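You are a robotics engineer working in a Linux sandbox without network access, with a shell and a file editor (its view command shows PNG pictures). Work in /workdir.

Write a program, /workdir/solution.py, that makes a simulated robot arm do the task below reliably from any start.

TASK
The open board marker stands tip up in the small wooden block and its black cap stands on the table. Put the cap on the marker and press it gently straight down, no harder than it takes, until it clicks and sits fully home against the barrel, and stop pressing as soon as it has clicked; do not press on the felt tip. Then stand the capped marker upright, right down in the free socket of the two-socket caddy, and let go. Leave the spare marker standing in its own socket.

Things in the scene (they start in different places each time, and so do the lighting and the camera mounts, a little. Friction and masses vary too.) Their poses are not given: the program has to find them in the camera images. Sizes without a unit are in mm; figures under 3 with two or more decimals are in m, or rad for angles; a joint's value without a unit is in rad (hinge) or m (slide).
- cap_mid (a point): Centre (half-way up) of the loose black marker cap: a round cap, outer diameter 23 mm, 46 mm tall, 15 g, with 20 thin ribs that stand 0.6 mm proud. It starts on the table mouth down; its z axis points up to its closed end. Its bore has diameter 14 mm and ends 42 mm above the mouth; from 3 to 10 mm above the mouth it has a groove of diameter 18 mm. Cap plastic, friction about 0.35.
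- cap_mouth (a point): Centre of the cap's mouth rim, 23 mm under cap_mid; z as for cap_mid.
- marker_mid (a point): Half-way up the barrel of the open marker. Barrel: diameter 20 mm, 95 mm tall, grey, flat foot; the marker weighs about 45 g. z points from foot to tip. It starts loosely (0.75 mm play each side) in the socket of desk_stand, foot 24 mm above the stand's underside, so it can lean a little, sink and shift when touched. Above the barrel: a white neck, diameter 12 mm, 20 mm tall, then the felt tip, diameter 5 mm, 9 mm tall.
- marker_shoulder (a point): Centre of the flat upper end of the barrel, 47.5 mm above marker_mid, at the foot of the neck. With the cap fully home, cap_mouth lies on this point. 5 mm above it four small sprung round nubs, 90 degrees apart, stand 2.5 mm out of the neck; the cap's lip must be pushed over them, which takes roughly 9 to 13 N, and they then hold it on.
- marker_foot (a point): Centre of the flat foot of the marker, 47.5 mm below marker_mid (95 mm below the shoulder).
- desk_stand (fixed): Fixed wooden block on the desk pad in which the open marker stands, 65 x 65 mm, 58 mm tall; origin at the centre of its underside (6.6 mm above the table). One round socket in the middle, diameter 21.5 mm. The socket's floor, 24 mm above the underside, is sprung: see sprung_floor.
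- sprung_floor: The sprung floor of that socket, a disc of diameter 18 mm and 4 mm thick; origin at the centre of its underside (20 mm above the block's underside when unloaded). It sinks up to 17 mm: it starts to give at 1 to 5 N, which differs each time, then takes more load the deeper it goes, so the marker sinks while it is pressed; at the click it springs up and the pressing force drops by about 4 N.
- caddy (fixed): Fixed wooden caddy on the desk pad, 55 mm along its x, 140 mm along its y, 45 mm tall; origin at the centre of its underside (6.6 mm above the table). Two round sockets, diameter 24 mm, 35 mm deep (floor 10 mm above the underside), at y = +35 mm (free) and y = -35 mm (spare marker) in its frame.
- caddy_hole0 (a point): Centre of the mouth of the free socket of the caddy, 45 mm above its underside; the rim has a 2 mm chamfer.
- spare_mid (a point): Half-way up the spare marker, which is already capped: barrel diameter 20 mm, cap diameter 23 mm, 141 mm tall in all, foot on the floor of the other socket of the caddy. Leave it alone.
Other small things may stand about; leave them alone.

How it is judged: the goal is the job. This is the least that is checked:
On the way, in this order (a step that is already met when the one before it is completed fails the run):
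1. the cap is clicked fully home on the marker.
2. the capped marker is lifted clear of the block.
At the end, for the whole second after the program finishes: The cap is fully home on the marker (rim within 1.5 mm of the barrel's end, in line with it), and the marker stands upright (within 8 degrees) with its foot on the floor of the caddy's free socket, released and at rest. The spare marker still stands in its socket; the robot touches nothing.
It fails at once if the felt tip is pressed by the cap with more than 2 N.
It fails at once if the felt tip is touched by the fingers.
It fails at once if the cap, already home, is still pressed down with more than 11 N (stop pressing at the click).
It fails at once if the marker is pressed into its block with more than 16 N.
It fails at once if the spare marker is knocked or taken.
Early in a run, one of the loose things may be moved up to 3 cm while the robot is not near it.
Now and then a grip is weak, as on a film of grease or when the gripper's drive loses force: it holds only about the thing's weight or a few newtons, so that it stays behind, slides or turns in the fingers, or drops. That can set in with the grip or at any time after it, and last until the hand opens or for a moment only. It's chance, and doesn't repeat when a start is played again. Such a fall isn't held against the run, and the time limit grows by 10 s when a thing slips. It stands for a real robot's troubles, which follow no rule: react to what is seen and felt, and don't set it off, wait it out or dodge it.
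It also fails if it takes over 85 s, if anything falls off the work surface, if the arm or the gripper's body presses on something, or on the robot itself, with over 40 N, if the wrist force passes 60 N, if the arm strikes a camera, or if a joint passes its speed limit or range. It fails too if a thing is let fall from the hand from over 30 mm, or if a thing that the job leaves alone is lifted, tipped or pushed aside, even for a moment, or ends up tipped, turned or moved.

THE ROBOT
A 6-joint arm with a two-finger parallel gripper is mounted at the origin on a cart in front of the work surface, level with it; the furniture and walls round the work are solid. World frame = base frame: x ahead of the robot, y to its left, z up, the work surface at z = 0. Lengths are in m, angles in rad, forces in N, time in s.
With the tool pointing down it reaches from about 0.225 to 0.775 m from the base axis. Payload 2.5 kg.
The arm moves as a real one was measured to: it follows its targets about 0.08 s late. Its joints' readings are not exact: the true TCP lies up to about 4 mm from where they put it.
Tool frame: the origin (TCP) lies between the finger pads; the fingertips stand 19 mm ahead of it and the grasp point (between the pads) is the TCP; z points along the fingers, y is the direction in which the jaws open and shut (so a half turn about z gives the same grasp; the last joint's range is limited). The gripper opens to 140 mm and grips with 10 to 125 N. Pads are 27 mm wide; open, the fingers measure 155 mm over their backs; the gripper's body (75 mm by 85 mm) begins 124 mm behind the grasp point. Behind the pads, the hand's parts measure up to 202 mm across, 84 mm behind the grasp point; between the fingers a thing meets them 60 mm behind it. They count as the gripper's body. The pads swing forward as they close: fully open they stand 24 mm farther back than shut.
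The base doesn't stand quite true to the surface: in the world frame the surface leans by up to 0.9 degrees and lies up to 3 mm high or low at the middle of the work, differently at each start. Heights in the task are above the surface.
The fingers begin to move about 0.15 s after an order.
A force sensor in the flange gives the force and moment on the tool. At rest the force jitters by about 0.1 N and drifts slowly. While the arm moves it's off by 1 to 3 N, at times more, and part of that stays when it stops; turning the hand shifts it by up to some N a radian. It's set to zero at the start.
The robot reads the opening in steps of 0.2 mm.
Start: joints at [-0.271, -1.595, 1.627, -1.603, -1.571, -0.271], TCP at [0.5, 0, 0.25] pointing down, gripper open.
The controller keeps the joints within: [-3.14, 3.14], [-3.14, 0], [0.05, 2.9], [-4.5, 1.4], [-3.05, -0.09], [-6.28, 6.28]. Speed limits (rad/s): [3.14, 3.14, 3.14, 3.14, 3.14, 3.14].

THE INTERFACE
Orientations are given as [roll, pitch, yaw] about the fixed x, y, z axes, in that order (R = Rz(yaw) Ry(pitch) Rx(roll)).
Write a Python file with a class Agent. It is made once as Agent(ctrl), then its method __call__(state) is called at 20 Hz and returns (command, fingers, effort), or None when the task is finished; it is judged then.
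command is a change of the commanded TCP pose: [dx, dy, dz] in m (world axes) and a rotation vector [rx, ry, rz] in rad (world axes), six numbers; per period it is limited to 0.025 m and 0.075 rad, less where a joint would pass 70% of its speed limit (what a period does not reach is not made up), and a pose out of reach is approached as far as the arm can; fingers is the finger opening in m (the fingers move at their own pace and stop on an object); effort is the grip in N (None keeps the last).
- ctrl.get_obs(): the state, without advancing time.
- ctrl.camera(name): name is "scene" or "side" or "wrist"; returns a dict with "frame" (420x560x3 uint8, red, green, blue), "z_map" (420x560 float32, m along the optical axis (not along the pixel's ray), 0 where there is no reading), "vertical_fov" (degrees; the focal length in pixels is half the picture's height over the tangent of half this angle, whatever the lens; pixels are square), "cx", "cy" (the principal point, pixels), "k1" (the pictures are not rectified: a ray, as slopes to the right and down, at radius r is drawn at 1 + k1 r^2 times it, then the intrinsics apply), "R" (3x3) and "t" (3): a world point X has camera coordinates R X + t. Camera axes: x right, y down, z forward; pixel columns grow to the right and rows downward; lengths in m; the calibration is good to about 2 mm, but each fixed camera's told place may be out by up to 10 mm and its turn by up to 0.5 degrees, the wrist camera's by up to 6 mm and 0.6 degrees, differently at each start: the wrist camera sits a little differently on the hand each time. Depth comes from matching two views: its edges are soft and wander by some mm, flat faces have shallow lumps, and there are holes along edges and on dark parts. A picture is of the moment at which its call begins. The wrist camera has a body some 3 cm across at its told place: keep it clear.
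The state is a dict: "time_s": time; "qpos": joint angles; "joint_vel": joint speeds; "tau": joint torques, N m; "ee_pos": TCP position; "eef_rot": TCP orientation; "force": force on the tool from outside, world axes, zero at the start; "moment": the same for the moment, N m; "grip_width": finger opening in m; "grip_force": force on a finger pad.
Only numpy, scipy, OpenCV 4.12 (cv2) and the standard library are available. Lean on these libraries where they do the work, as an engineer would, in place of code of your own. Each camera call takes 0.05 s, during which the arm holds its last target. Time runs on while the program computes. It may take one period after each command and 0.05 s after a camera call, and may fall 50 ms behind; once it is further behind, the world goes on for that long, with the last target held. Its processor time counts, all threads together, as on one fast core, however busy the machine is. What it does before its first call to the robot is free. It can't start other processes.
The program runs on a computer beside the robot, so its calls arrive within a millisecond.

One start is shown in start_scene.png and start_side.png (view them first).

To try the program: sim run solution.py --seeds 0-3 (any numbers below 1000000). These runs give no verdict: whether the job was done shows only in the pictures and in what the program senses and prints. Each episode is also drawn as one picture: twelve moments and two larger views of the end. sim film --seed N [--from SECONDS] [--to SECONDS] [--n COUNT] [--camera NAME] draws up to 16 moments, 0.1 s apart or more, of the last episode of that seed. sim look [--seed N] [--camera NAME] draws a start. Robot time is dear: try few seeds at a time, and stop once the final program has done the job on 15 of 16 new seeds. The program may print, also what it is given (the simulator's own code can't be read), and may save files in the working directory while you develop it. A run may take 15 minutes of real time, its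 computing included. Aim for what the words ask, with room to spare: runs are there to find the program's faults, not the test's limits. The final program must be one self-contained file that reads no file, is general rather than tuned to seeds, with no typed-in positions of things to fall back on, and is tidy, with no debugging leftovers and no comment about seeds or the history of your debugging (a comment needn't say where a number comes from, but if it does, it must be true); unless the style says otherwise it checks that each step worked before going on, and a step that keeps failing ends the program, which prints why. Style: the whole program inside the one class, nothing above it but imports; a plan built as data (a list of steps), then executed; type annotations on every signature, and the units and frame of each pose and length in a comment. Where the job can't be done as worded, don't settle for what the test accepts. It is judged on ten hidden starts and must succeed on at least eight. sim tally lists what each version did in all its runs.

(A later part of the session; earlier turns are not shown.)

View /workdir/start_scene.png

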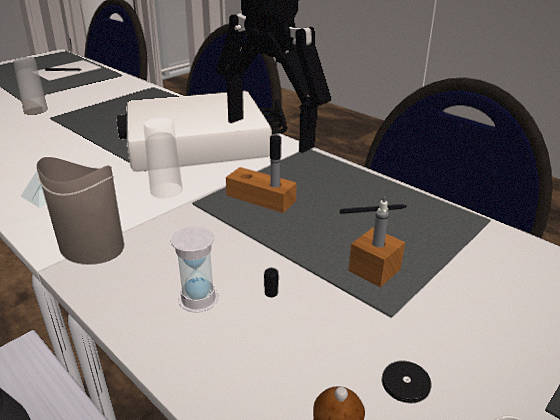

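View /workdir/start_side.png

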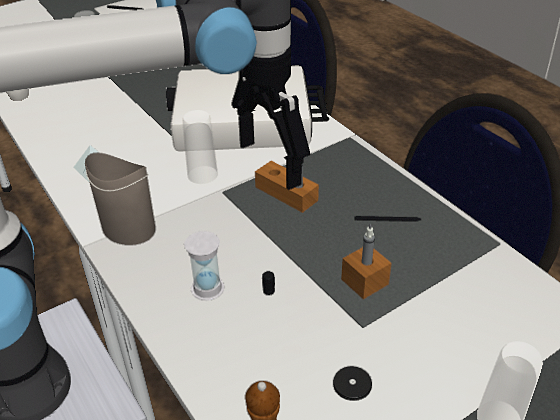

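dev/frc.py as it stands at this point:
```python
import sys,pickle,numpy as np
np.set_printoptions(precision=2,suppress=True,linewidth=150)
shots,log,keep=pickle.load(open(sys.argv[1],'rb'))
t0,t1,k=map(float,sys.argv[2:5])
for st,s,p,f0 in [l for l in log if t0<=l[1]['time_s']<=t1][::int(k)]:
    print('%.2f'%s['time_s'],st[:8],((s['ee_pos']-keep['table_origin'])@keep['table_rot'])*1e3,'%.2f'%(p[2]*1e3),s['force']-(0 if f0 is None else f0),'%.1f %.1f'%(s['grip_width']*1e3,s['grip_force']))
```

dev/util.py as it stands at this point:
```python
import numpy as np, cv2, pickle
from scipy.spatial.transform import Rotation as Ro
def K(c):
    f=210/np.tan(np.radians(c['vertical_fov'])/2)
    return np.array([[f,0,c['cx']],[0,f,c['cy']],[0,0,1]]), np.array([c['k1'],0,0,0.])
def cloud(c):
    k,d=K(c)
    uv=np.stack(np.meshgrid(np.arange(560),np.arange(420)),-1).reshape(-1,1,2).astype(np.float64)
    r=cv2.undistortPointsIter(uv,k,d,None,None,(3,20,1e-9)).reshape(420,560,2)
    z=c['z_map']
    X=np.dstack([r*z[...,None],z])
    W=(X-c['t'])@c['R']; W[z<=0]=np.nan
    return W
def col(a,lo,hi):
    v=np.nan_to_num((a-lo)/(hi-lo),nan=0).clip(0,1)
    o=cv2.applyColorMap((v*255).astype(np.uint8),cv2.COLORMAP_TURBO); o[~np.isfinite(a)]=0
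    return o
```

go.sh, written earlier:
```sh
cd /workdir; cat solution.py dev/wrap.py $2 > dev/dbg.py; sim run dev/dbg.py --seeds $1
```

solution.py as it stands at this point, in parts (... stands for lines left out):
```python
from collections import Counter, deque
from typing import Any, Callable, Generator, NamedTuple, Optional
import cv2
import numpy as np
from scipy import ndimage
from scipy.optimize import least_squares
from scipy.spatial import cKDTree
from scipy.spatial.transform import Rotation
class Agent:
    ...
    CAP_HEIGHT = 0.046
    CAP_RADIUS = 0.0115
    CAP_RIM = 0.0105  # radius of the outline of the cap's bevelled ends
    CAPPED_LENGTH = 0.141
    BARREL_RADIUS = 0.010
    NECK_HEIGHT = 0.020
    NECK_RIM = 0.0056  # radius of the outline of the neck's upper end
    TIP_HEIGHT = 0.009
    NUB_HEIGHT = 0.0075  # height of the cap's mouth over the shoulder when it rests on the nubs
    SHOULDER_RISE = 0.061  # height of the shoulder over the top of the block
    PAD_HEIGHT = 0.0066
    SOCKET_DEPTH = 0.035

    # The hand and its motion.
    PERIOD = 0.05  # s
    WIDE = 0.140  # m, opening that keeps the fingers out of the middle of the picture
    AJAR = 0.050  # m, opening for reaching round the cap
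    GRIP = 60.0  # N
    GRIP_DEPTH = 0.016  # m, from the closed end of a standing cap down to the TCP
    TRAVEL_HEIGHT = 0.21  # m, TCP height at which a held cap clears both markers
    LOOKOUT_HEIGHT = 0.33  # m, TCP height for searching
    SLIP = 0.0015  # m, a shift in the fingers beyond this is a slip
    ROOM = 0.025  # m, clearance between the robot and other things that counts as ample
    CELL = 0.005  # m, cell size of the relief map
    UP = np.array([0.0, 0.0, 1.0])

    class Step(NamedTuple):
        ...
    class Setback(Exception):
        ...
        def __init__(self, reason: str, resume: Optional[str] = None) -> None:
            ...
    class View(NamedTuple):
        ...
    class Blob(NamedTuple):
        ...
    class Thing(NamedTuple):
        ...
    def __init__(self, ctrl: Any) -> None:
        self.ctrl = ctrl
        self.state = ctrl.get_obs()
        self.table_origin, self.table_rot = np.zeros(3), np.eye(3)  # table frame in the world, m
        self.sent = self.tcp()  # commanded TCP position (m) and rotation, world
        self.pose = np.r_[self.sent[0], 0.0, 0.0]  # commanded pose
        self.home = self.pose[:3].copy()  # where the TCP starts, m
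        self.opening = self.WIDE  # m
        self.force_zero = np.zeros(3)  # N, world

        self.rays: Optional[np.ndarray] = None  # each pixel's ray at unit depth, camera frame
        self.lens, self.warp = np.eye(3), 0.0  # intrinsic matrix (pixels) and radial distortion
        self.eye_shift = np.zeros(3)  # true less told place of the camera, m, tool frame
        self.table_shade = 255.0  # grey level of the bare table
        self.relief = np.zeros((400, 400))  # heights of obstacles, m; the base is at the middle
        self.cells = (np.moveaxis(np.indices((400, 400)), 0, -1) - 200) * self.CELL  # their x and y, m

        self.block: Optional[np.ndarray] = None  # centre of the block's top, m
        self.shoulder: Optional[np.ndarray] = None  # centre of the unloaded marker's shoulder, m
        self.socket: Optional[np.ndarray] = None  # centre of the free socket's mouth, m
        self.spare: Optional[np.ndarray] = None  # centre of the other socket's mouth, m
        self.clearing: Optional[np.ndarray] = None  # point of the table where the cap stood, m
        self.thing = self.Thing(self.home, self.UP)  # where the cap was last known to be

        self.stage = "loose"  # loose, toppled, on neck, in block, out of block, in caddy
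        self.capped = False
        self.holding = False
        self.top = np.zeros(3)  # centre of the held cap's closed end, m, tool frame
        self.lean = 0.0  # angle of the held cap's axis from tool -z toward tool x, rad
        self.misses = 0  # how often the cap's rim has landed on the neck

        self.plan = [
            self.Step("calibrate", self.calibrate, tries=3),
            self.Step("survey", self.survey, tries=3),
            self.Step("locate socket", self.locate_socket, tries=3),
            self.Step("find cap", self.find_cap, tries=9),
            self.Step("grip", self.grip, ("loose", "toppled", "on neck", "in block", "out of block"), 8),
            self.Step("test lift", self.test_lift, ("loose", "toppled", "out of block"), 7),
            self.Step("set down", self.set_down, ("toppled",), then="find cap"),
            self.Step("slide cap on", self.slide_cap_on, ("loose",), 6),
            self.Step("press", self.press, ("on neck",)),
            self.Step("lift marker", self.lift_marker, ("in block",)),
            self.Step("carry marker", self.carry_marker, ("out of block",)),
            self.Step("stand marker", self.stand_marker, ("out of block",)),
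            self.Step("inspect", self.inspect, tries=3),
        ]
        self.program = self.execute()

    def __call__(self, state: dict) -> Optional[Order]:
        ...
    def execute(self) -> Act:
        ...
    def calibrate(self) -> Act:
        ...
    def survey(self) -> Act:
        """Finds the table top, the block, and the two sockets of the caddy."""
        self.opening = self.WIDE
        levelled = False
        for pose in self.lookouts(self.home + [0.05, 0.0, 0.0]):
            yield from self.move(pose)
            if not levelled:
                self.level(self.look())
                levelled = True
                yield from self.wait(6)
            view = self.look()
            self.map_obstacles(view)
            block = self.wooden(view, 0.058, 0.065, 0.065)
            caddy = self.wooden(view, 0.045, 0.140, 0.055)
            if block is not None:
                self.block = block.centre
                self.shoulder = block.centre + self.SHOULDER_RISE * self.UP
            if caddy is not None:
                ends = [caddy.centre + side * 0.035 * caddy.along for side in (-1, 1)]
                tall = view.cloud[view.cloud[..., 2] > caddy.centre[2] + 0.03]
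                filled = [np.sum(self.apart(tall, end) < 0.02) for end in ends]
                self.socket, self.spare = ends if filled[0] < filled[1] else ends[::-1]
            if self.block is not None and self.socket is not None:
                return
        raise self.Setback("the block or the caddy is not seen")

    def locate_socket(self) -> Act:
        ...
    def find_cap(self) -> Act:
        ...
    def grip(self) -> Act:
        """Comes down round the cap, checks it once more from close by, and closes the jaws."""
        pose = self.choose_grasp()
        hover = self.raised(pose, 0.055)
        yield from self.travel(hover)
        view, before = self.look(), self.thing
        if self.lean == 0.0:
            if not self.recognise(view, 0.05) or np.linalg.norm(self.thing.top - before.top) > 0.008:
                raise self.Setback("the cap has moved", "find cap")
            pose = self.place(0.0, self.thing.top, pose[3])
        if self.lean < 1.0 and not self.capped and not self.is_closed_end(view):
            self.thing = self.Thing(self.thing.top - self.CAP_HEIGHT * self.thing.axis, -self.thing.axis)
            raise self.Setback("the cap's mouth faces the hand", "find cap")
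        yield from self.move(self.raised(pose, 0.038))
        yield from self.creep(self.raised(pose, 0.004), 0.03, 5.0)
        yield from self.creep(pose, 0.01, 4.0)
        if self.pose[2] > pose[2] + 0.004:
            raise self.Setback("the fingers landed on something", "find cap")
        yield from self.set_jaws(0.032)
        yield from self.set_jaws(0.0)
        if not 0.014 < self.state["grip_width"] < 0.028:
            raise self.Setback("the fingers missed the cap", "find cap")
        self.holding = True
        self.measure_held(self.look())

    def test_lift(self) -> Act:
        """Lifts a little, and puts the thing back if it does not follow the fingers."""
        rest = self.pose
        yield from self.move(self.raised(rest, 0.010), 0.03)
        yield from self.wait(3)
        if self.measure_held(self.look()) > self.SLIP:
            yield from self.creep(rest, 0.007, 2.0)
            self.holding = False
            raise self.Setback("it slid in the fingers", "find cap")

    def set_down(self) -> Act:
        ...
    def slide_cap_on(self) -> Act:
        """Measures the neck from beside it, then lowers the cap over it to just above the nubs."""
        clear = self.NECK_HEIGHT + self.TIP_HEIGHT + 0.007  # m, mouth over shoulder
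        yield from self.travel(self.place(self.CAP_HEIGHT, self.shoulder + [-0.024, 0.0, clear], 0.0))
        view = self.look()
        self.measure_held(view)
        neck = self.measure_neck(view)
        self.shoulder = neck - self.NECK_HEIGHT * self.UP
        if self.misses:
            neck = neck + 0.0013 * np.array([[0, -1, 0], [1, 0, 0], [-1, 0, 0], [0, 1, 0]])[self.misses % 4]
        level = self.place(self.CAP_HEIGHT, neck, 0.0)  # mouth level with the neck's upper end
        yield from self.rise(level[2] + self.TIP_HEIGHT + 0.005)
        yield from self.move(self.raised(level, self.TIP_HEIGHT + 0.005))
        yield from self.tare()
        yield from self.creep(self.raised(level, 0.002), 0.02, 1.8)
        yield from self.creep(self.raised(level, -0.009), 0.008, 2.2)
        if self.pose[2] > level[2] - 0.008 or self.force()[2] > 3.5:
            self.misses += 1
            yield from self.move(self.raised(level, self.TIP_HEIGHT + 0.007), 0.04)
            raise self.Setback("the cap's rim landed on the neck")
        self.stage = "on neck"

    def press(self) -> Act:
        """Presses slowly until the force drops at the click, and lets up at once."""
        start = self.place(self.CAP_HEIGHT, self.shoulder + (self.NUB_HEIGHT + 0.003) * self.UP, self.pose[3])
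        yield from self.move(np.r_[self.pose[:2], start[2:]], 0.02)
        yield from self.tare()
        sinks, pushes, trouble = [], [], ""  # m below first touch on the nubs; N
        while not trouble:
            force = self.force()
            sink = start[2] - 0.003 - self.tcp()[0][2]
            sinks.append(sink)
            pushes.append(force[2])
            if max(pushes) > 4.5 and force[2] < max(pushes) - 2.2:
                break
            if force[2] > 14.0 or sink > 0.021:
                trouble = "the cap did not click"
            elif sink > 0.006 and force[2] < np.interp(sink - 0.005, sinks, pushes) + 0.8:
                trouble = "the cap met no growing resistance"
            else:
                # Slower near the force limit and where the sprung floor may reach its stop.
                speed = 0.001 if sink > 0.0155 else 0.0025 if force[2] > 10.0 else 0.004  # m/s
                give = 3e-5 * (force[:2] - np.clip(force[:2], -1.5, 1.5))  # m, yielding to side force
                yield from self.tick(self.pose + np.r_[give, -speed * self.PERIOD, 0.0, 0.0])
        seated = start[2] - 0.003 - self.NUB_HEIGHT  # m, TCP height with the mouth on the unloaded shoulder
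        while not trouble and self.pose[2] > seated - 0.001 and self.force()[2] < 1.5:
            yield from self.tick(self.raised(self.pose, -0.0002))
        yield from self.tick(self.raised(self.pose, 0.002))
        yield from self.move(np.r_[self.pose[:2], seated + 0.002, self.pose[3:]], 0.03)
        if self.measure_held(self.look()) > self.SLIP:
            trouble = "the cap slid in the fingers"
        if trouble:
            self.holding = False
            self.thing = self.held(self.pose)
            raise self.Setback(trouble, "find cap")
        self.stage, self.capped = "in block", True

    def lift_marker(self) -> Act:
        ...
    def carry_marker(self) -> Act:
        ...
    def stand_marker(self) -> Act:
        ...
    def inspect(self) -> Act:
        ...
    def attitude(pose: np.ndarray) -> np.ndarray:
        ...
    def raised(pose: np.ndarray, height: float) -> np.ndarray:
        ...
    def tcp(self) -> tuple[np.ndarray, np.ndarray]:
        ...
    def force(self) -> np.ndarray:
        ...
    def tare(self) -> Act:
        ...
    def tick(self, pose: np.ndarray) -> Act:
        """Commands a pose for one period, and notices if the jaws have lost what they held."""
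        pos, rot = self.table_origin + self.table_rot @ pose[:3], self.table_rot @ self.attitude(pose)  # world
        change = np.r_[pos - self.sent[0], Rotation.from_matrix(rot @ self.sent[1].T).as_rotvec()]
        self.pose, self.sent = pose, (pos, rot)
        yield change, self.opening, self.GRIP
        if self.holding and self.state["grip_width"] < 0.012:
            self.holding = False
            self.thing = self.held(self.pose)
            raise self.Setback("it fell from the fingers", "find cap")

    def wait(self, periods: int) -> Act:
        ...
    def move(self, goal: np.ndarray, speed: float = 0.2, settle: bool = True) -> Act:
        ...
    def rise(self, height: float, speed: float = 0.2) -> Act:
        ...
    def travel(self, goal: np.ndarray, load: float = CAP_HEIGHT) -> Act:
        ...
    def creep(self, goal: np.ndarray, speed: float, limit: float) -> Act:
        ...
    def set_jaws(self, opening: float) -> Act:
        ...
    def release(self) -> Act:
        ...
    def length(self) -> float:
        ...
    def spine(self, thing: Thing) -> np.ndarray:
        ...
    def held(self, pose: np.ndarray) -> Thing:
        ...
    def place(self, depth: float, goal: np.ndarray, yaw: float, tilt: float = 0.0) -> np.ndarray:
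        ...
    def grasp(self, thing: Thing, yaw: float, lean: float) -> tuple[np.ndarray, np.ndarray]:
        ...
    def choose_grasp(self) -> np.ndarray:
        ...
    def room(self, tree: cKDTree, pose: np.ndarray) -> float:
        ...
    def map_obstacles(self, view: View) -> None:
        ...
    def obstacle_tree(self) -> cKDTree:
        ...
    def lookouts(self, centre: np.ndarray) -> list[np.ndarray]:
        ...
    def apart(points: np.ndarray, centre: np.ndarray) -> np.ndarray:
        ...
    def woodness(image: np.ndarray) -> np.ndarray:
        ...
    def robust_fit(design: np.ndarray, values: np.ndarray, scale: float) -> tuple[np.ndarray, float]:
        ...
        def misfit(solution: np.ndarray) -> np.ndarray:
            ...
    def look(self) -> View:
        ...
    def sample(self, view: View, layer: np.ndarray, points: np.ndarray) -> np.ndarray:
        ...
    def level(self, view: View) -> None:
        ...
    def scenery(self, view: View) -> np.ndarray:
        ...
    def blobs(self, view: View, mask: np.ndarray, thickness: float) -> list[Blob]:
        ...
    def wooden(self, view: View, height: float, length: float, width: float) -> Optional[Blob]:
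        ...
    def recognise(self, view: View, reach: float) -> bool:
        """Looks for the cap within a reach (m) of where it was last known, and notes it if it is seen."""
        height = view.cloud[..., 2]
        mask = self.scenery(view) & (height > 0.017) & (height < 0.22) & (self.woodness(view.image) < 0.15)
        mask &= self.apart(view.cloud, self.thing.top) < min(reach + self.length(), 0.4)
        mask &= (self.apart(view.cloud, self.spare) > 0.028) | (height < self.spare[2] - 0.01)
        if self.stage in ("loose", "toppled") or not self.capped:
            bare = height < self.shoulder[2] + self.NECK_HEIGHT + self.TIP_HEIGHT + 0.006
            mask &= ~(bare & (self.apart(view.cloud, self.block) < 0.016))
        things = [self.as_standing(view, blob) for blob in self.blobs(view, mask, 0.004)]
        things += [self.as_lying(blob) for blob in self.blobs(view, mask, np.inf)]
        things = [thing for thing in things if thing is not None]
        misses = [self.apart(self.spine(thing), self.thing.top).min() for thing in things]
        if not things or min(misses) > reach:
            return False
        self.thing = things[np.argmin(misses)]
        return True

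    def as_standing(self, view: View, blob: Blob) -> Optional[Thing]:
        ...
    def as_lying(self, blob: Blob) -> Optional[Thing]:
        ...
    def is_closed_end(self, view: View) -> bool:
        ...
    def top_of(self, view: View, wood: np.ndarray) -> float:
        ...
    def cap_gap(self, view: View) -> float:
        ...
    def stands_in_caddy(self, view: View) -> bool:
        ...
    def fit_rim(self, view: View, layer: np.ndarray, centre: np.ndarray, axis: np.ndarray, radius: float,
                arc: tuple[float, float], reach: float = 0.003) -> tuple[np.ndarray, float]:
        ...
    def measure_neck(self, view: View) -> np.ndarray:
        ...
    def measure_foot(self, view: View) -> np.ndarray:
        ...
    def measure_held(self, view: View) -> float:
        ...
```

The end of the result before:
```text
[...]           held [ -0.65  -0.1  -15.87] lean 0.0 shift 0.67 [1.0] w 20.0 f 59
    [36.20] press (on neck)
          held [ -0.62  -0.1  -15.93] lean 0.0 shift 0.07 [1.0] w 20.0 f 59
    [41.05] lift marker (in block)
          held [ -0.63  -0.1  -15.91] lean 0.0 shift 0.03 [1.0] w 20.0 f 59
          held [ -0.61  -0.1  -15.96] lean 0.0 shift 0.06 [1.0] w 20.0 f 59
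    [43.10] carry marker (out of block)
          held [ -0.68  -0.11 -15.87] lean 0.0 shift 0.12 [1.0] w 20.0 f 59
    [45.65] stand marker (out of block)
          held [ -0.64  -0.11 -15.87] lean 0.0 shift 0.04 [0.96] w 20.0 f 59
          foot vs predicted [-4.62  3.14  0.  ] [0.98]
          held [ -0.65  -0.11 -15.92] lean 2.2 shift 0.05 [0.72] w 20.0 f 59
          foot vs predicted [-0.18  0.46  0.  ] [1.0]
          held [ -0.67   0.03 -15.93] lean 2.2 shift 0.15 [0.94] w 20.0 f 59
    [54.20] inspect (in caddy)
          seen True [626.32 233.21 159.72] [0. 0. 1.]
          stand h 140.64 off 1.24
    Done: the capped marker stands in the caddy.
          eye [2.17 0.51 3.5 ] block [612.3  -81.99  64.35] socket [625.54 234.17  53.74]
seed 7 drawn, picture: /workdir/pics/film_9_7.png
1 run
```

```bash
cd /workdir; python3 dev/frc.py dev/data/r22306101.pkl 25.8 30 2; cat > dev/replay.py <<'E'
import sys,pickle,numpy as np,importlib.util
sys.path.insert(0,'/workdir')
from solution import Agent
np.set_printoptions(precision=2,suppress=True,linewidth=150)
class C:
    def get_obs(s): return s.d['state']
    def camera(s,n): return s.d['shot']
def load(d):
    c=C(); c.d=d; a=Agent(c)
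    for k,v in d.items():
        if k not in('shot','step','thing'): setattr(a,k,v.copy() if isinstance(v,np.ndarray) else v)
    if 'thing' in d: a.thing=a.Thing(*d['thing'])
    return a,a.look()
E
python3 -c "
import sys,glob; sys.path.insert(0,'dev')
from replay import *
for f in sorted(glob.glob('dev/data/r*.pkl')):
    shots,log,keep=pickle.load(open(f,'rb'))
    d=[d for d in shots if d['step']=='slide cap on'][0]
    a,v=load(d); b=a.wooden(v,.058,.065,.065)
    a.block=b.centre.copy(); a.shoulder=b.centre+[0,0,.061]
    print(f,b.length,b.width,(a.measure_neck(v)-b.centre)*1e3)
"
```

```text
25.80 grip [617.36 -82.4  163.77] 163.16 [-0.17  0.07  0.91] 49.9 0.0
25.90 grip [617.33 -82.39 163.17] 163.16 [-0.09 -0.11  0.23] 49.9 0.0
26.00 grip [617.35 -82.4  163.14] 163.16 [ 0.02 -0.34  0.2 ] 40.0 0.0
26.10 grip [617.36 -82.4  163.14] 163.16 [ 0.05 -0.25  0.44] 32.0 0.0
26.20 grip [617.36 -82.4  163.15] 163.16 [ 0.08 -0.13  0.25] 32.0 0.0
26.30 grip [617.38 -82.4  163.19] 163.16 [-0.29 -0.31  0.58] 20.2 58.8
26.40 grip [617.39 -82.4  163.2 ] 163.16 [-0.03 -0.23  0.71] 20.2 58.8
26.55 press [617.3  -82.37 163.68] 165.24 [ 0.09 -0.26 -0.38] 21.9 7.7
26.65 press [617.38 -82.4  165.54] 165.97 [ 0.48 -0.67  0.57] 23.0 0.5
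26.75 press [617.42 -82.41 166.  ] 165.97 [ 0.49 -0.32 -0.17] 23.0 0.4
26.85 press [617.36 -82.4  165.97] 165.97 [ 0.54 -0.09 -0.3 ] 23.0 0.4
26.95 press [617.36 -82.39 165.97] 165.97 [ 0.6  -0.43 -0.39] 23.0 0.4
27.05 press [617.37 -82.41 165.95] 165.77 [ 0.19 -0.15  0.1 ] 23.0 0.4
27.15 press [617.37 -82.4  165.65] 165.37 [ 0.13 -0.23  0.29] 23.0 0.4
27.25 press [617.36 -82.39 165.25] 164.97 [0.08 0.13 0.12] 23.0 0.4
27.35 press [617.36 -82.39 164.85] 164.57 [0.02 0.14 0.15] 23.0 0.4
27.45 press [617.37 -82.39 164.45] 164.17 [-0.22 -0.01  0.01] 23.0 0.4
27.55 press [617.37 -82.39 164.05] 163.77 [-0.18 -0.03  0.04] 23.0 0.4
27.65 press [617.36 -82.39 163.65] 163.37 [-0.54 -0.14  0.16] 23.0 0.4
27.75 press [617.37 -82.39 163.25] 162.97 [-0.6  -0.26  0.13] 23.0 0.4
27.85 press [617.36 -82.4  162.85] 162.57 [-0.18 -0.24  0.71] 23.0 0.4
27.95 press [617.36 -82.39 162.45] 162.17 [-0.15 -0.61  0.41] 23.0 0.4
28.05 press [617.36 -82.39 162.04] 161.77 [-0.59  0.06  0.78] 23.0 0.4
28.15 press [617.37 -82.39 161.65] 161.37 [-0.56 -0.24  0.59] 23.0 0.4
28.25 press [617.36 -82.4  161.25] 160.97 [-0.37  0.24  0.69] 23.0 0.4
28.35 press [617.37 -82.39 160.85] 160.57 [-0.16  0.13  0.77] 23.0 0.4
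28.45 press [617.36 -82.4  160.44] 160.17 [-0.84 -0.08  0.83] 23.0 0.4
28.55 press [617.36 -82.39 160.04] 159.77 [-0.75  0.28  0.79] 23.0 0.4
28.65 press [617.36 -82.39 159.65] 159.37 [-0.6   0.53  0.87] 23.0 0.4
28.75 press [617.36 -82.39 159.25] 158.97 [-0.49  0.29  0.75] 23.0 0.4
28.85 press [617.36 -82.39 158.84] 158.57 [-0.7   0.86  0.32] 23.0 0.4
28.95 press [617.36 -82.39 158.44] 158.17 [-0.4   0.35  0.52] 23.0 0.4
29.05 press [617.36 -82.39 158.04] 157.77 [-0.78  0.61  0.76] 23.0 0.4
29.15 press [617.36 -82.39 157.65] 157.37 [-0.27  0.52  0.08] 23.0 0.4
29.25 press [617.36 -82.4  157.24] 156.97 [-0.05  0.32  0.31] 23.0 0.4
29.35 press [617.36 -82.4  156.85] 156.57 [-0.28  0.59  0.54] 23.0 0.4
29.45 press [617.29 -82.37 157.65] 158.02 [-0.15  1.01  0.89] 23.0 0.4
29.55 press [617.41 -82.41 157.76] 157.47 [-0.    0.72  0.15] 23.0 0.4
29.65 press [617.35 -82.39 157.47] 157.47 [-0.82  0.49  0.39] 23.0 0.4
29.80 find cap [617.36 -82.39 157.47] 157.47 [-0.61  0.56  0.43] 23.0 0.4
29.90 find cap [617.36 -82.4  157.46] 157.47 [-0.67  0.71  0.27] 23.0 0.4
30.00 find cap [617.36 -82.4  157.46] 157.47 [-0.48  0.39  0.65] 45.3 0.0
dev/data/r22240981.pkl 0.06562833404541016 0.06413936614990234 [ 0.66  0.61 81.12]
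dev/data/r22249787.pkl 0.06441574096679688 0.06368210220336915 [ 0.6   0.01 81.04]
dev/data/r22250176.pkl 0.0644803695678711 0.06415486145019532 [ 0.39  0.75 81.06]
dev/data/r22250937.pkl 0.06488616943359375 0.06410260772705079 [ 0.05  0.36 81.12]
dev/data/r22294570.pkl 0.06389287185668946 0.0625369987487793 [ 0.4   0.15 81.07]
dev/data/r22306101.pkl 0.06414015960693359 0.06338226699829101 [ 0.11 -0.26 81.12]
```

```bash
cd /workdir; python3 - <<'E'
s=open('solution.py').read()
def rep(a,b):
    global s
    assert s.count(a)==1,(s.count(a),a); s=s.replace(a,b)
rep('''        self.holding = True
        self.measure_held(self.look())
''','''        self.holding = True
        self.measure_held(self.look())
        if self.stage in ("on neck", "in block"):  # The marker may lean, about the middle of its socket.
            offset = self.held(self.pose).top - self.shoulder
            self.lean = offset @ self.attitude(self.pose)[:, 0] / (offset[2] + self.SHOULDER_RISE + 0.017)
''')
rep('''        if self.measure_held(self.look()) > self.SLIP:
            yield from self.creep(rest, 0.007, 2.0)
            self.holding = False
            raise self.Setback("it slid in the fingers", "find cap")''','''        if self.measure_held(self.look()) > self.SLIP or self.state["grip_force"] < self.WEAK:
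            yield from self.creep(rest, 0.007, 2.0)
            self.holding = False
            raise self.Setback("the grip is weak", "find cap")''')
rep('''    GRIP = 60.0  # N
''','''    GRIP = 60.0  # N
    WEAK = 20.0  # N, a pad force under this is a failing grip
    HARD = 120.0  # N, the answer to a failing grip
''')
rep('''        self.opening = self.WIDE  # m
''','''        self.opening, self.effort = self.WIDE, self.GRIP  # m, N
''')
rep('''        yield change, self.opening, self.GRIP
        if self.holding and self.state["grip_width"] < 0.012:
            self.holding = False
            self.thing = self.held(self.pose)
            raise self.Setback("it fell from the fingers", "find cap")
''','''        yield change, self.opening, self.effort
        if not self.holding:
            self.effort = self.GRIP
        elif self.state["grip_width"] < 0.011:
            self.holding = False
            self.thing = self.held(self.pose)
            raise self.Setback("it fell from the fingers", "find cap")
        elif self.state["grip_force"] < self.WEAK:
            self.effort = self.HARD
''')
rep('''and notices if the jaws have lost what they held."""''','''and watches the grip."""''')
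rep('''        self.shoulder = neck - self.NECK_HEIGHT * self.UP
''','''        block = self.wooden(view, 0.058, 0.065, 0.065)
        if block is not None:
            self.block[:2] = block.centre[:2]
        # A leaning marker is met where it is, but pressed over its socket, to within the play.
        self.shoulder = np.r_[np.clip(neck[:2], self.block[:2] - 0.0008, self.block[:2] + 0.0008) if block else neck[:2],
                              neck[2] - self.NECK_HEIGHT]
''')
rep('''        yield from self.move(np.r_[self.pose[:2], start[2:]], 0.02)
''','''        yield from self.move(start, 0.02)
''')
rep('''        if self.stage in ("loose", "toppled") or not self.capped:''','''        if not self.capped:''')
open('solution.py','w').write(s)
E
cat > dev/fB.py <<'E'
_D=Agent
class Agent(_D):
    t=None; STEP='slide cap on'; AT=1.2
    def fault(s,r):
        now=s.state['time_s']
        if s._step==s.STEP and s.t is None and now-s._t0>s.AT: s.t=now
        if s.t is not None and now-s.t<0.4: return r[0],0.0255,10.
        return r
E
sed "s/STEP='slide cap on'; AT=1.2/STEP='carry marker'; AT=0.5/" dev/fB.py > dev/fC.py
bash dev/go.sh 8 dev/fB.py; bash dev/go.sh 9 dev/fC.py
```

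```text
seed 8: ran (66.63 s, 0.12 s of it while the program computed)
  peaks (forces smoothed over 0.04 s; joint_speed as a share of its limit): {'wrist_N': 9.38, 'joint_speed': 0.45}
  printed:
    /workdir/dev/data/r22321118.pkl
    [0.00] calibrate (loose)
    [0.55] survey (loose)
    [1.80] locate socket (loose)
    [2.90] find cap (loose)
          seen True [502.01  32.52  45.34] [0. 0. 1.]
          seen True [501.63  33.07  44.92] [0. 0. 1.]
    [5.10] grip (loose)
          grasp [501.63  33.07  28.92] [0. 0.] room 25.0
          seen True [502.78  35.72  45.31] [0. 0. 1.]
          held [ -0.66  -0.   -15.91] lean 0.0 shift 0.67 [1.0, 1.0] w 20.5 f 58
    [9.30] test lift (loose)
          held [ -0.79   0.02 -14.33] lean 0.0 shift 1.59 [0.96, 1.0] w 17.9 f 118
    11.4 s, test lift: the grip is weak.
    [11.45] find cap (loose)
          seen True [500.83  31.58  46.04] [0. 0. 1.]
          seen True [501.21  32.8   44.88] [0. 0. 1.]
    [14.65] grip (loose)
          grasp [501.21  32.8   28.88] [0. 0.] room 25.0
          seen True [502.04  34.47  45.25] [0. 0. 1.]
          held [ -0.02  -0.06 -15.98] lean 0.0 shift 0.07 [1.0, 1.0] w 20.0 f 59
    [18.90] test lift (loose)
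          held [ -0.05  -0.07 -15.95] lean 0.0 shift 0.04 [1.0, 1.0] w 20.0 f 58
    [19.65] slide cap on (loose)
    21.6 s, slide cap on: it fell from the fingers.
    [21.55] find cap (loose)
          seen True [551.31  67.69  20.39] [-0.11  0.99  0.  ]
          seen True [548.45  67.24  17.87] [-0.18  0.98  0.  ]
    [24.15] grip (toppled)
          grasp [550.8   54.34  31.85] [100.33  45.  ] room 20.94
          held [9.25 0.18 9.02] lean 45.0 shift 12.99 [0.92] w 18.6 f 61
    [30.65] test lift (toppled)
          held [9.58 0.18 8.69] lean 45.0 shift 0.47 [0.84] w 18.6 f 60
    [31.40] set down (toppled)
    [39.40] find cap (toppled)
          seen True [500.98  24.78  43.22] [0. 0. 1.]
          seen True [501.31  27.03  43.92] [0. 0. 1.]
    [44.00] grip (loose)
          grasp [501.31  27.03  27.92] [0. 0.] room 25.0
          seen True [502.05  29.19  44.72] [0. 0. 1.]
    45.5 s, grip: the cap's mouth faces the hand.
    [45.50] find cap (loose)
          seen True [501.48  26.12  43.61] [0. 0. 1.]
          seen True [500.79  27.71  44.07] [0. 0. 1.]
    [48.25] grip (loose)
          grasp [500.79  27.71  28.07] [0. 0.] room 25.0
          seen True [501.84  29.34  44.86] [0. 0. 1.]
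    49.7 s, grip: the cap's mouth faces the hand.
    [49.70] find cap (loose)
          seen True [500.97  27.04  43.99] [0. 0. 1.]
          seen True [500.91  27.59  43.68] [0. 0. 1.]
    [52.45] grip (loose)
          grasp [500.91  27.59  27.68] [0. 0.] room 25.0
          seen True [501.56  29.1   44.71] [0. 0. 1.]
    53.9 s, grip: the cap's mouth faces the hand.
    [53.90] find cap (loose)
          seen True [500.37  25.93  43.01] [0. 0. 1.]
          seen True [500.67  26.9   43.68] [0. 0. 1.]
    [56.65] grip (loose)
          grasp [500.67  26.9   27.68] [0. 0.] room 25.0
          seen True [501.83  29.52  44.71] [0. 0. 1.]
    58.1 s, grip: the cap's mouth faces the hand.
    [58.15] find cap (loose)
          seen True [500.11  26.9   43.62] [0. 0. 1.]
          seen True [501.33  27.44  43.4 ] [0. 0. 1.]
    [60.90] grip (loose)
          grasp [501.33  27.44  27.4 ] [0. 0.] room 25.0
          seen True [501.28  29.08  44.81] [0. 0. 1.]
    62.4 s, grip: the cap's mouth faces the hand.
    [62.40] find cap (loose)
          seen True [500.5   27.04  43.74] [0. 0. 1.]
          seen True [501.38  27.58  43.84] [0. 0. 1.]
    Giving up: 'grip' was tried 8 times. Last setback: the cap's mouth faces the hand.
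          eye [2.99 0.83 4.  ] block [615.66 202.39  64.39] socket [651.73 -81.23  50.99]
seed 8 drawn, picture: /workdir/pics/film_10_8.png
1 run
seed 9: ran (42.35 s)
  peaks (forces smoothed over 0.04 s; joint_speed as a share of its limit): {'wrist_N': 41.39, 'joint_speed': 0.41}
  printed:
    /workdir/dev/data/r22330831.pkl
    [0.00] calibrate (loose)
    [0.55] survey (loose)
    [1.80] locate socket (loose)
    [3.30] find cap (loose)
          seen True [512.55 -33.73  45.66] [0. 0. 1.]
          seen True [512.39 -33.71  45.51] [0. 0. 1.]
    [5.85] grip (loose)
          grasp [512.39 -33.71  29.51] [0. 0.] room 25.0
          seen True [512.09 -32.3   45.94] [0. 0. 1.]
          held [ -0.7   -0.02 -16.06] lean 0.0 shift 0.7 [1.0, 1.0] w 20.2 f 58
    [10.05] test lift (loose)
          held [ -0.71  -0.04 -16.08] lean 0.0 shift 0.03 [1.0, 1.0] w 20.2 f 58
    [10.80] slide cap on (loose)
          held [ -0.65  -0.06 -16.01] lean 0.0 shift 0.09 [1.0, 1.0] w 20.2 f 58
          neck [640.94 -78.78 145.52] vs depth [-0.79 -0.06  0.  ] [0.82]
    [15.80] press (on neck)
          held [ -1.07  -0.01 -16.01] lean 0.0 shift 0.43 [1.0] w 20.2 f 59
    [20.90] lift marker (in block)
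          held [ -1.08  -0.01 -16.08] lean 0.0 shift 0.07 [0.64] w 20.2 f 59
          held [ -0.84  -0.04 -16.03] lean 0.0 shift 0.25 [1.0] w 20.2 f 59
    [22.95] carry marker (out of block)
    24.2 s, carry marker: it fell from the fingers.
    [24.20] find cap (out of block)
          seen True [458.1  204.39  12.9 ] [-0.36  0.93  0.02]
          seen True [455.71 203.14  12.85] [-0.4   0.92  0.01]
    [27.00] grip (out of block)
          grasp [483.7  138.31  21.98] [113.35  -0.71] room 25.0
          held [70.5  0.  10. ] lean 90.0 shift 0.0 [] w 14.9 f 60
    [33.25] test lift (toppled)
          held [70.5  0.  10. ] lean 90.0 shift 0.0 [] w 14.9 f 59
    [34.00] set down (toppled)
    [40.15] find cap (toppled)
    40.3 s, find cap: the hand bumped into something.
    [40.30] find cap (toppled)
    40.4 s, find cap: the hand bumped into something.
    [40.40] find cap (toppled)
    40.5 s, find cap: the hand bumped into something.
    [40.55] find cap (toppled)
    40.6 s, find cap: the hand bumped into something.
    [40.65] find cap (toppled)
    40.8 s, find cap: the hand bumped into something.
    [40.80] find cap (toppled)
    40.9 s, find cap: the hand bumped into something.
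    [40.90] find cap (toppled)
    41.0 s, find cap: the hand bumped into something.
    Giving up: 'find cap' was tried 9 times. Last setback: the hand bumped into something.
          eye [ 1.39 -3.48  1.75] block [640.98 -78.79  64.52] socket [640.58 196.37  53.61]
seed 9 drawn, picture: /workdir/pics/film_11_9.png
1 run
```

```bash
cd /workdir; python3 -c "
import sys; sys.path.insert(0,'dev')
from util import *
shots,log,keep=pickle.load(open('dev/data/r22321118.pkl','rb'))
ims=[]
for i,d in enumerate(shots):
  if 21<d['state']['time_s']<46:
    c=d['shot'];z=c['z_map'][110:330,200:380].copy(); z[z==0]=np.nan; print(i,d['step'],d['state']['time_s'])
    W=cloud(c)[110:330,200:380,2]
    a=np.hstack([(255*(c['frame'][110:330,200:380,::-1]/255)**.6).astype(np.uint8),col(W,0,.06)])
    a=cv2.resize(a,None,fx=1.5,fy=1.5); cv2.putText(a,'%s %.1f'%(d['step'],d['state']['time_s']),(5,20),0,.6,(0,0,255),2); ims.append(a)
while len(ims)%3: ims.append(a*0)
cv2.imwrite('m.png',np.vstack([np.hstack(ims[i:i+3]) for i in range(0,len(ims),3)]))
"; python3 dev/frc.py dev/data/r22321118.pkl 9.2 10.2 1; python3 dev/frc.py dev/data/r22330831.pkl 31.5 41 4; sim film --seed 9 --from 23 --to 41 --n 16 --camera side
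```

View /workdir/m.png

View /workdir/pics/film_11_9.png

```text
14 find cap 22.85
15 find cap 24.15
16 grip 27.85
17 grip 30.65
18 test lift 31.4
19 find cap 42.95
20 find cap 44.0
21 grip 45.5
9.20 grip [503.01  35.66  29.56] 29.31 [-0.42  0.68  3.48] 20.5 58.4
9.25 grip [503.    35.67  29.55] 29.31 [-0.52  0.67  3.87] 20.5 58.5
9.30 grip [503.    35.66  29.55] 29.31 [-0.16  0.76  3.89] 20.5 58.5
9.40 test lif [502.97  35.67  29.59] 29.87 [0.85 0.46 1.44] 20.5 58.4
9.45 test lif [502.79  35.71  29.86] 31.29 [-0.45  0.75 -0.39] 20.0 58.0
9.50 test lif [502.68  35.74  30.84] 33.25 [-0.76  1.4  -0.4 ] 20.5 43.2
9.55 test lif [502.68  35.76  32.48] 35.38 [-0.65  1.5  -0.97] 21.9 7.7
9.60 test lif [502.72  35.76  34.47] 37.33 [ 0.68  1.02 -0.19] 22.5 1.4
9.65 test lif [502.78  35.73  36.45] 38.76 [-0.25  0.46  0.1 ] 17.9 118.2
9.70 test lif [502.84  35.72  38.05] 39.31 [-0.1   0.06  0.16] 17.9 117.5
9.75 test lif [502.89  35.71  38.99] 39.31 [0.67 0.26 0.19] 17.9 117.5
9.80 test lif [502.87  35.71  39.3 ] 39.31 [0.57 0.21 0.29] 17.9 117.6
9.85 test lif [502.84  35.71  39.34] 39.31 [ 0.25  0.19 -0.06] 17.9 117.6
9.90 test lif [502.8   35.71  39.33] 39.31 [0.56 0.11 0.15] 17.9 117.6
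9.95 test lif [502.78  35.72  39.31] 39.31 [0.51 0.19 0.22] 17.9 117.6
10.00 test lif [502.78  35.72  39.31] 39.31 [ 0.48  0.33 -0.02] 17.9 117.6
10.05 test lif [502.77  35.72  39.3 ] 39.31 [ 0.18  0.26 -0.07] 17.9 117.6
10.15 test lif [502.79  35.72  39.27] 38.97 [ 0.61  0.18 -0.13] 17.9 117.6
10.20 test lif [502.8   35.71  39.07] 38.62 [0.57 0.1  0.12] 17.9 117.6
31.50 grip [483.7  138.31  50.22] 48.15 [-4.73  4.39  0.92] 49.9 0.0
31.70 grip [483.71 138.31  44.31] 42.24 [-4.15  4.29  0.08] 49.9 0.0
31.90 grip [483.71 138.3   38.4 ] 36.32 [-3.83  3.89  0.47] 49.9 0.0
32.10 grip [483.7  138.31  32.48] 30.41 [-3.28  4.33 -0.58] 49.9 0.0
32.30 grip [483.67 138.3   26.66] 25.48 [-3.82  4.04 -0.49] 49.9 0.0
32.50 grip [483.7  138.3   24.17] 23.48 [-4.    3.89  0.26] 49.9 0.0
32.70 grip [483.68 138.31  22.22] 21.98 [-4.38  4.3  -0.07] 49.9 0.0
32.90 grip [483.69 138.3   21.97] 21.98 [-4.12  3.83  0.6 ] 32.4 0.0
33.10 grip [483.7  138.31  21.98] 21.98 [-4.19  3.9   0.44] 22.1 0.0
33.35 test lif [483.78 138.32  22.17] 22.53 [-4.24  3.84  1.68] 14.9 59.5
33.55 test lif [483.58 138.32  27.1 ] 29.99 [-3.7   4.19 -0.5 ] 14.9 59.4
33.75 test lif [483.74 138.31  31.92] 31.98 [-3.79  4.07 -0.29] 14.9 59.4
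33.95 test lif [483.65 138.31  31.93] 31.98 [-3.93  3.85 -0.65] 14.9 59.4
34.20 set down [483.28 138.28  36.59] 45.16 [-4.17  4.31 -2.79] 14.9 59.4
34.40 set down [483.52 138.29  73.08] 91.81 [-4.09  4.02 -0.63] 14.9 59.4
34.60 set down [483.86 138.31 129.72] 150.17 [-4.    3.79 -0.77] 14.9 59.4
34.80 set down [483.98 138.32 182.85] 196.81 [-4.49  2.82  0.61] 14.9 59.4
35.00 set down [484.02 138.12 209.17] 210.69 [-3.7   4.4   0.02] 14.9 59.4
35.20 set down [486.1  123.1  218.31] 224.84 [-5.62  4.28 -1.18] 14.9 59.4
35.40 set down [493.06  82.53 240.77] 250.40 [-3.85  4.42 -0.89] 14.9 59.4
35.60 set down [501.58  31.98 268.72] 278.23 [-4.42  4.04 -0.46] 14.9 59.4
35.80 set down [508.9  -11.99 292.96] 299.23 [-2.41  3.41  0.3 ] 14.9 59.4
36.00 set down [512.36 -32.98 304.38] 303.92 [-3.07  3.06 -0.19] 14.9 59.4
36.20 set down [512.59 -33.82 291.47] 280.74 [-2.5   4.01  0.04] 14.9 59.4
36.40 set down [512.62 -33.79 252.79] 235.26 [-2.09  3.28 -0.24] 14.9 59.4
36.60 set down [512.62 -33.78 198.53] 177.97 [-3.38  3.89 -1.43] 14.9 59.4
36.80 set down [512.54 -33.75 139.37] 119.37 [-2.69  3.95 -0.21] 14.9 59.4
37.00 set down [512.36 -33.7   85.69] 69.95 [-2.96  3.01 -0.45] 14.9 59.4
37.20 set down [512.13 -33.63  48.03] 40.22 [-2.88  3.69 -1.88] 14.9 59.4
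37.40 set down [512.12 -33.64  35.91] 36.01 [-2.42  3.97 -0.67] 14.9 59.4
37.60 set down [512.36 -33.7   35.71] 35.32 [-2.32  4.02 -0.75] 14.9 59.4
37.80 set down [512.34 -33.7   34.37] 33.93 [-1.85  4.2  -0.81] 14.9 59.4
38.00 set down [512.34 -33.69  32.98] 32.55 [-2.05  3.83 -0.61] 14.9 59.4
38.20 set down [512.33 -33.69  31.59] 31.17 [-2.55  3.97 -0.55] 14.9 59.4
38.40 set down [512.34 -33.69  30.21] 29.79 [-2.26  3.86 -0.82] 14.9 59.4
38.60 set down [512.33 -33.69  28.83] 28.41 [-2.17  3.58 -0.61] 14.9 59.4
38.80 set down [512.33 -33.7   27.45] 27.02 [-2.5   3.63 -0.58] 14.9 59.4
39.00 set down [512.34 -33.69  26.07] 25.64 [-2.22  4.09 -0.37] 14.9 59.4
39.20 set down [512.34 -33.7   24.68] 24.26 [-2.06  4.2  -0.64] 14.9 59.4
39.40 set down [512.34 -33.69  23.31] 22.88 [-2.16  3.85 -0.2 ] 14.9 59.4
39.60 set down [512.36 -33.71  21.95] 21.50 [-2.35  3.64 -0.12] 14.9 59.4
39.80 set down [512.49 -33.71  20.84] 21.16 [-3.01  4.12  3.48] 14.9 59.8
40.00 set down [512.41 -33.71  21.18] 21.16 [-2.54  4.09 -0.07] 24.8 0.0
40.20 find cap [510.57 -33.67  20.82] 22.67 [-20.85   3.2    6.77] 49.7 9.0
40.40 find cap [510.87 -33.58  22.25] 21.16 [-27.8    7.25  26.95] 49.7 12.7
40.60 find cap [510.84 -33.56  22.54] 22.67 [-25.52   7.    25.57] 49.7 11.9
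40.80 find cap [510.44 -33.48  23.68] 21.16 [-14.03   3.62  -8.83] 49.7 5.8
41.00 find cap [510.62 -33.58  22.65] 27.00 [-20.48   3.77   3.56] 49.7 9.0
picture: /workdir/pics/part_2_9.png
```

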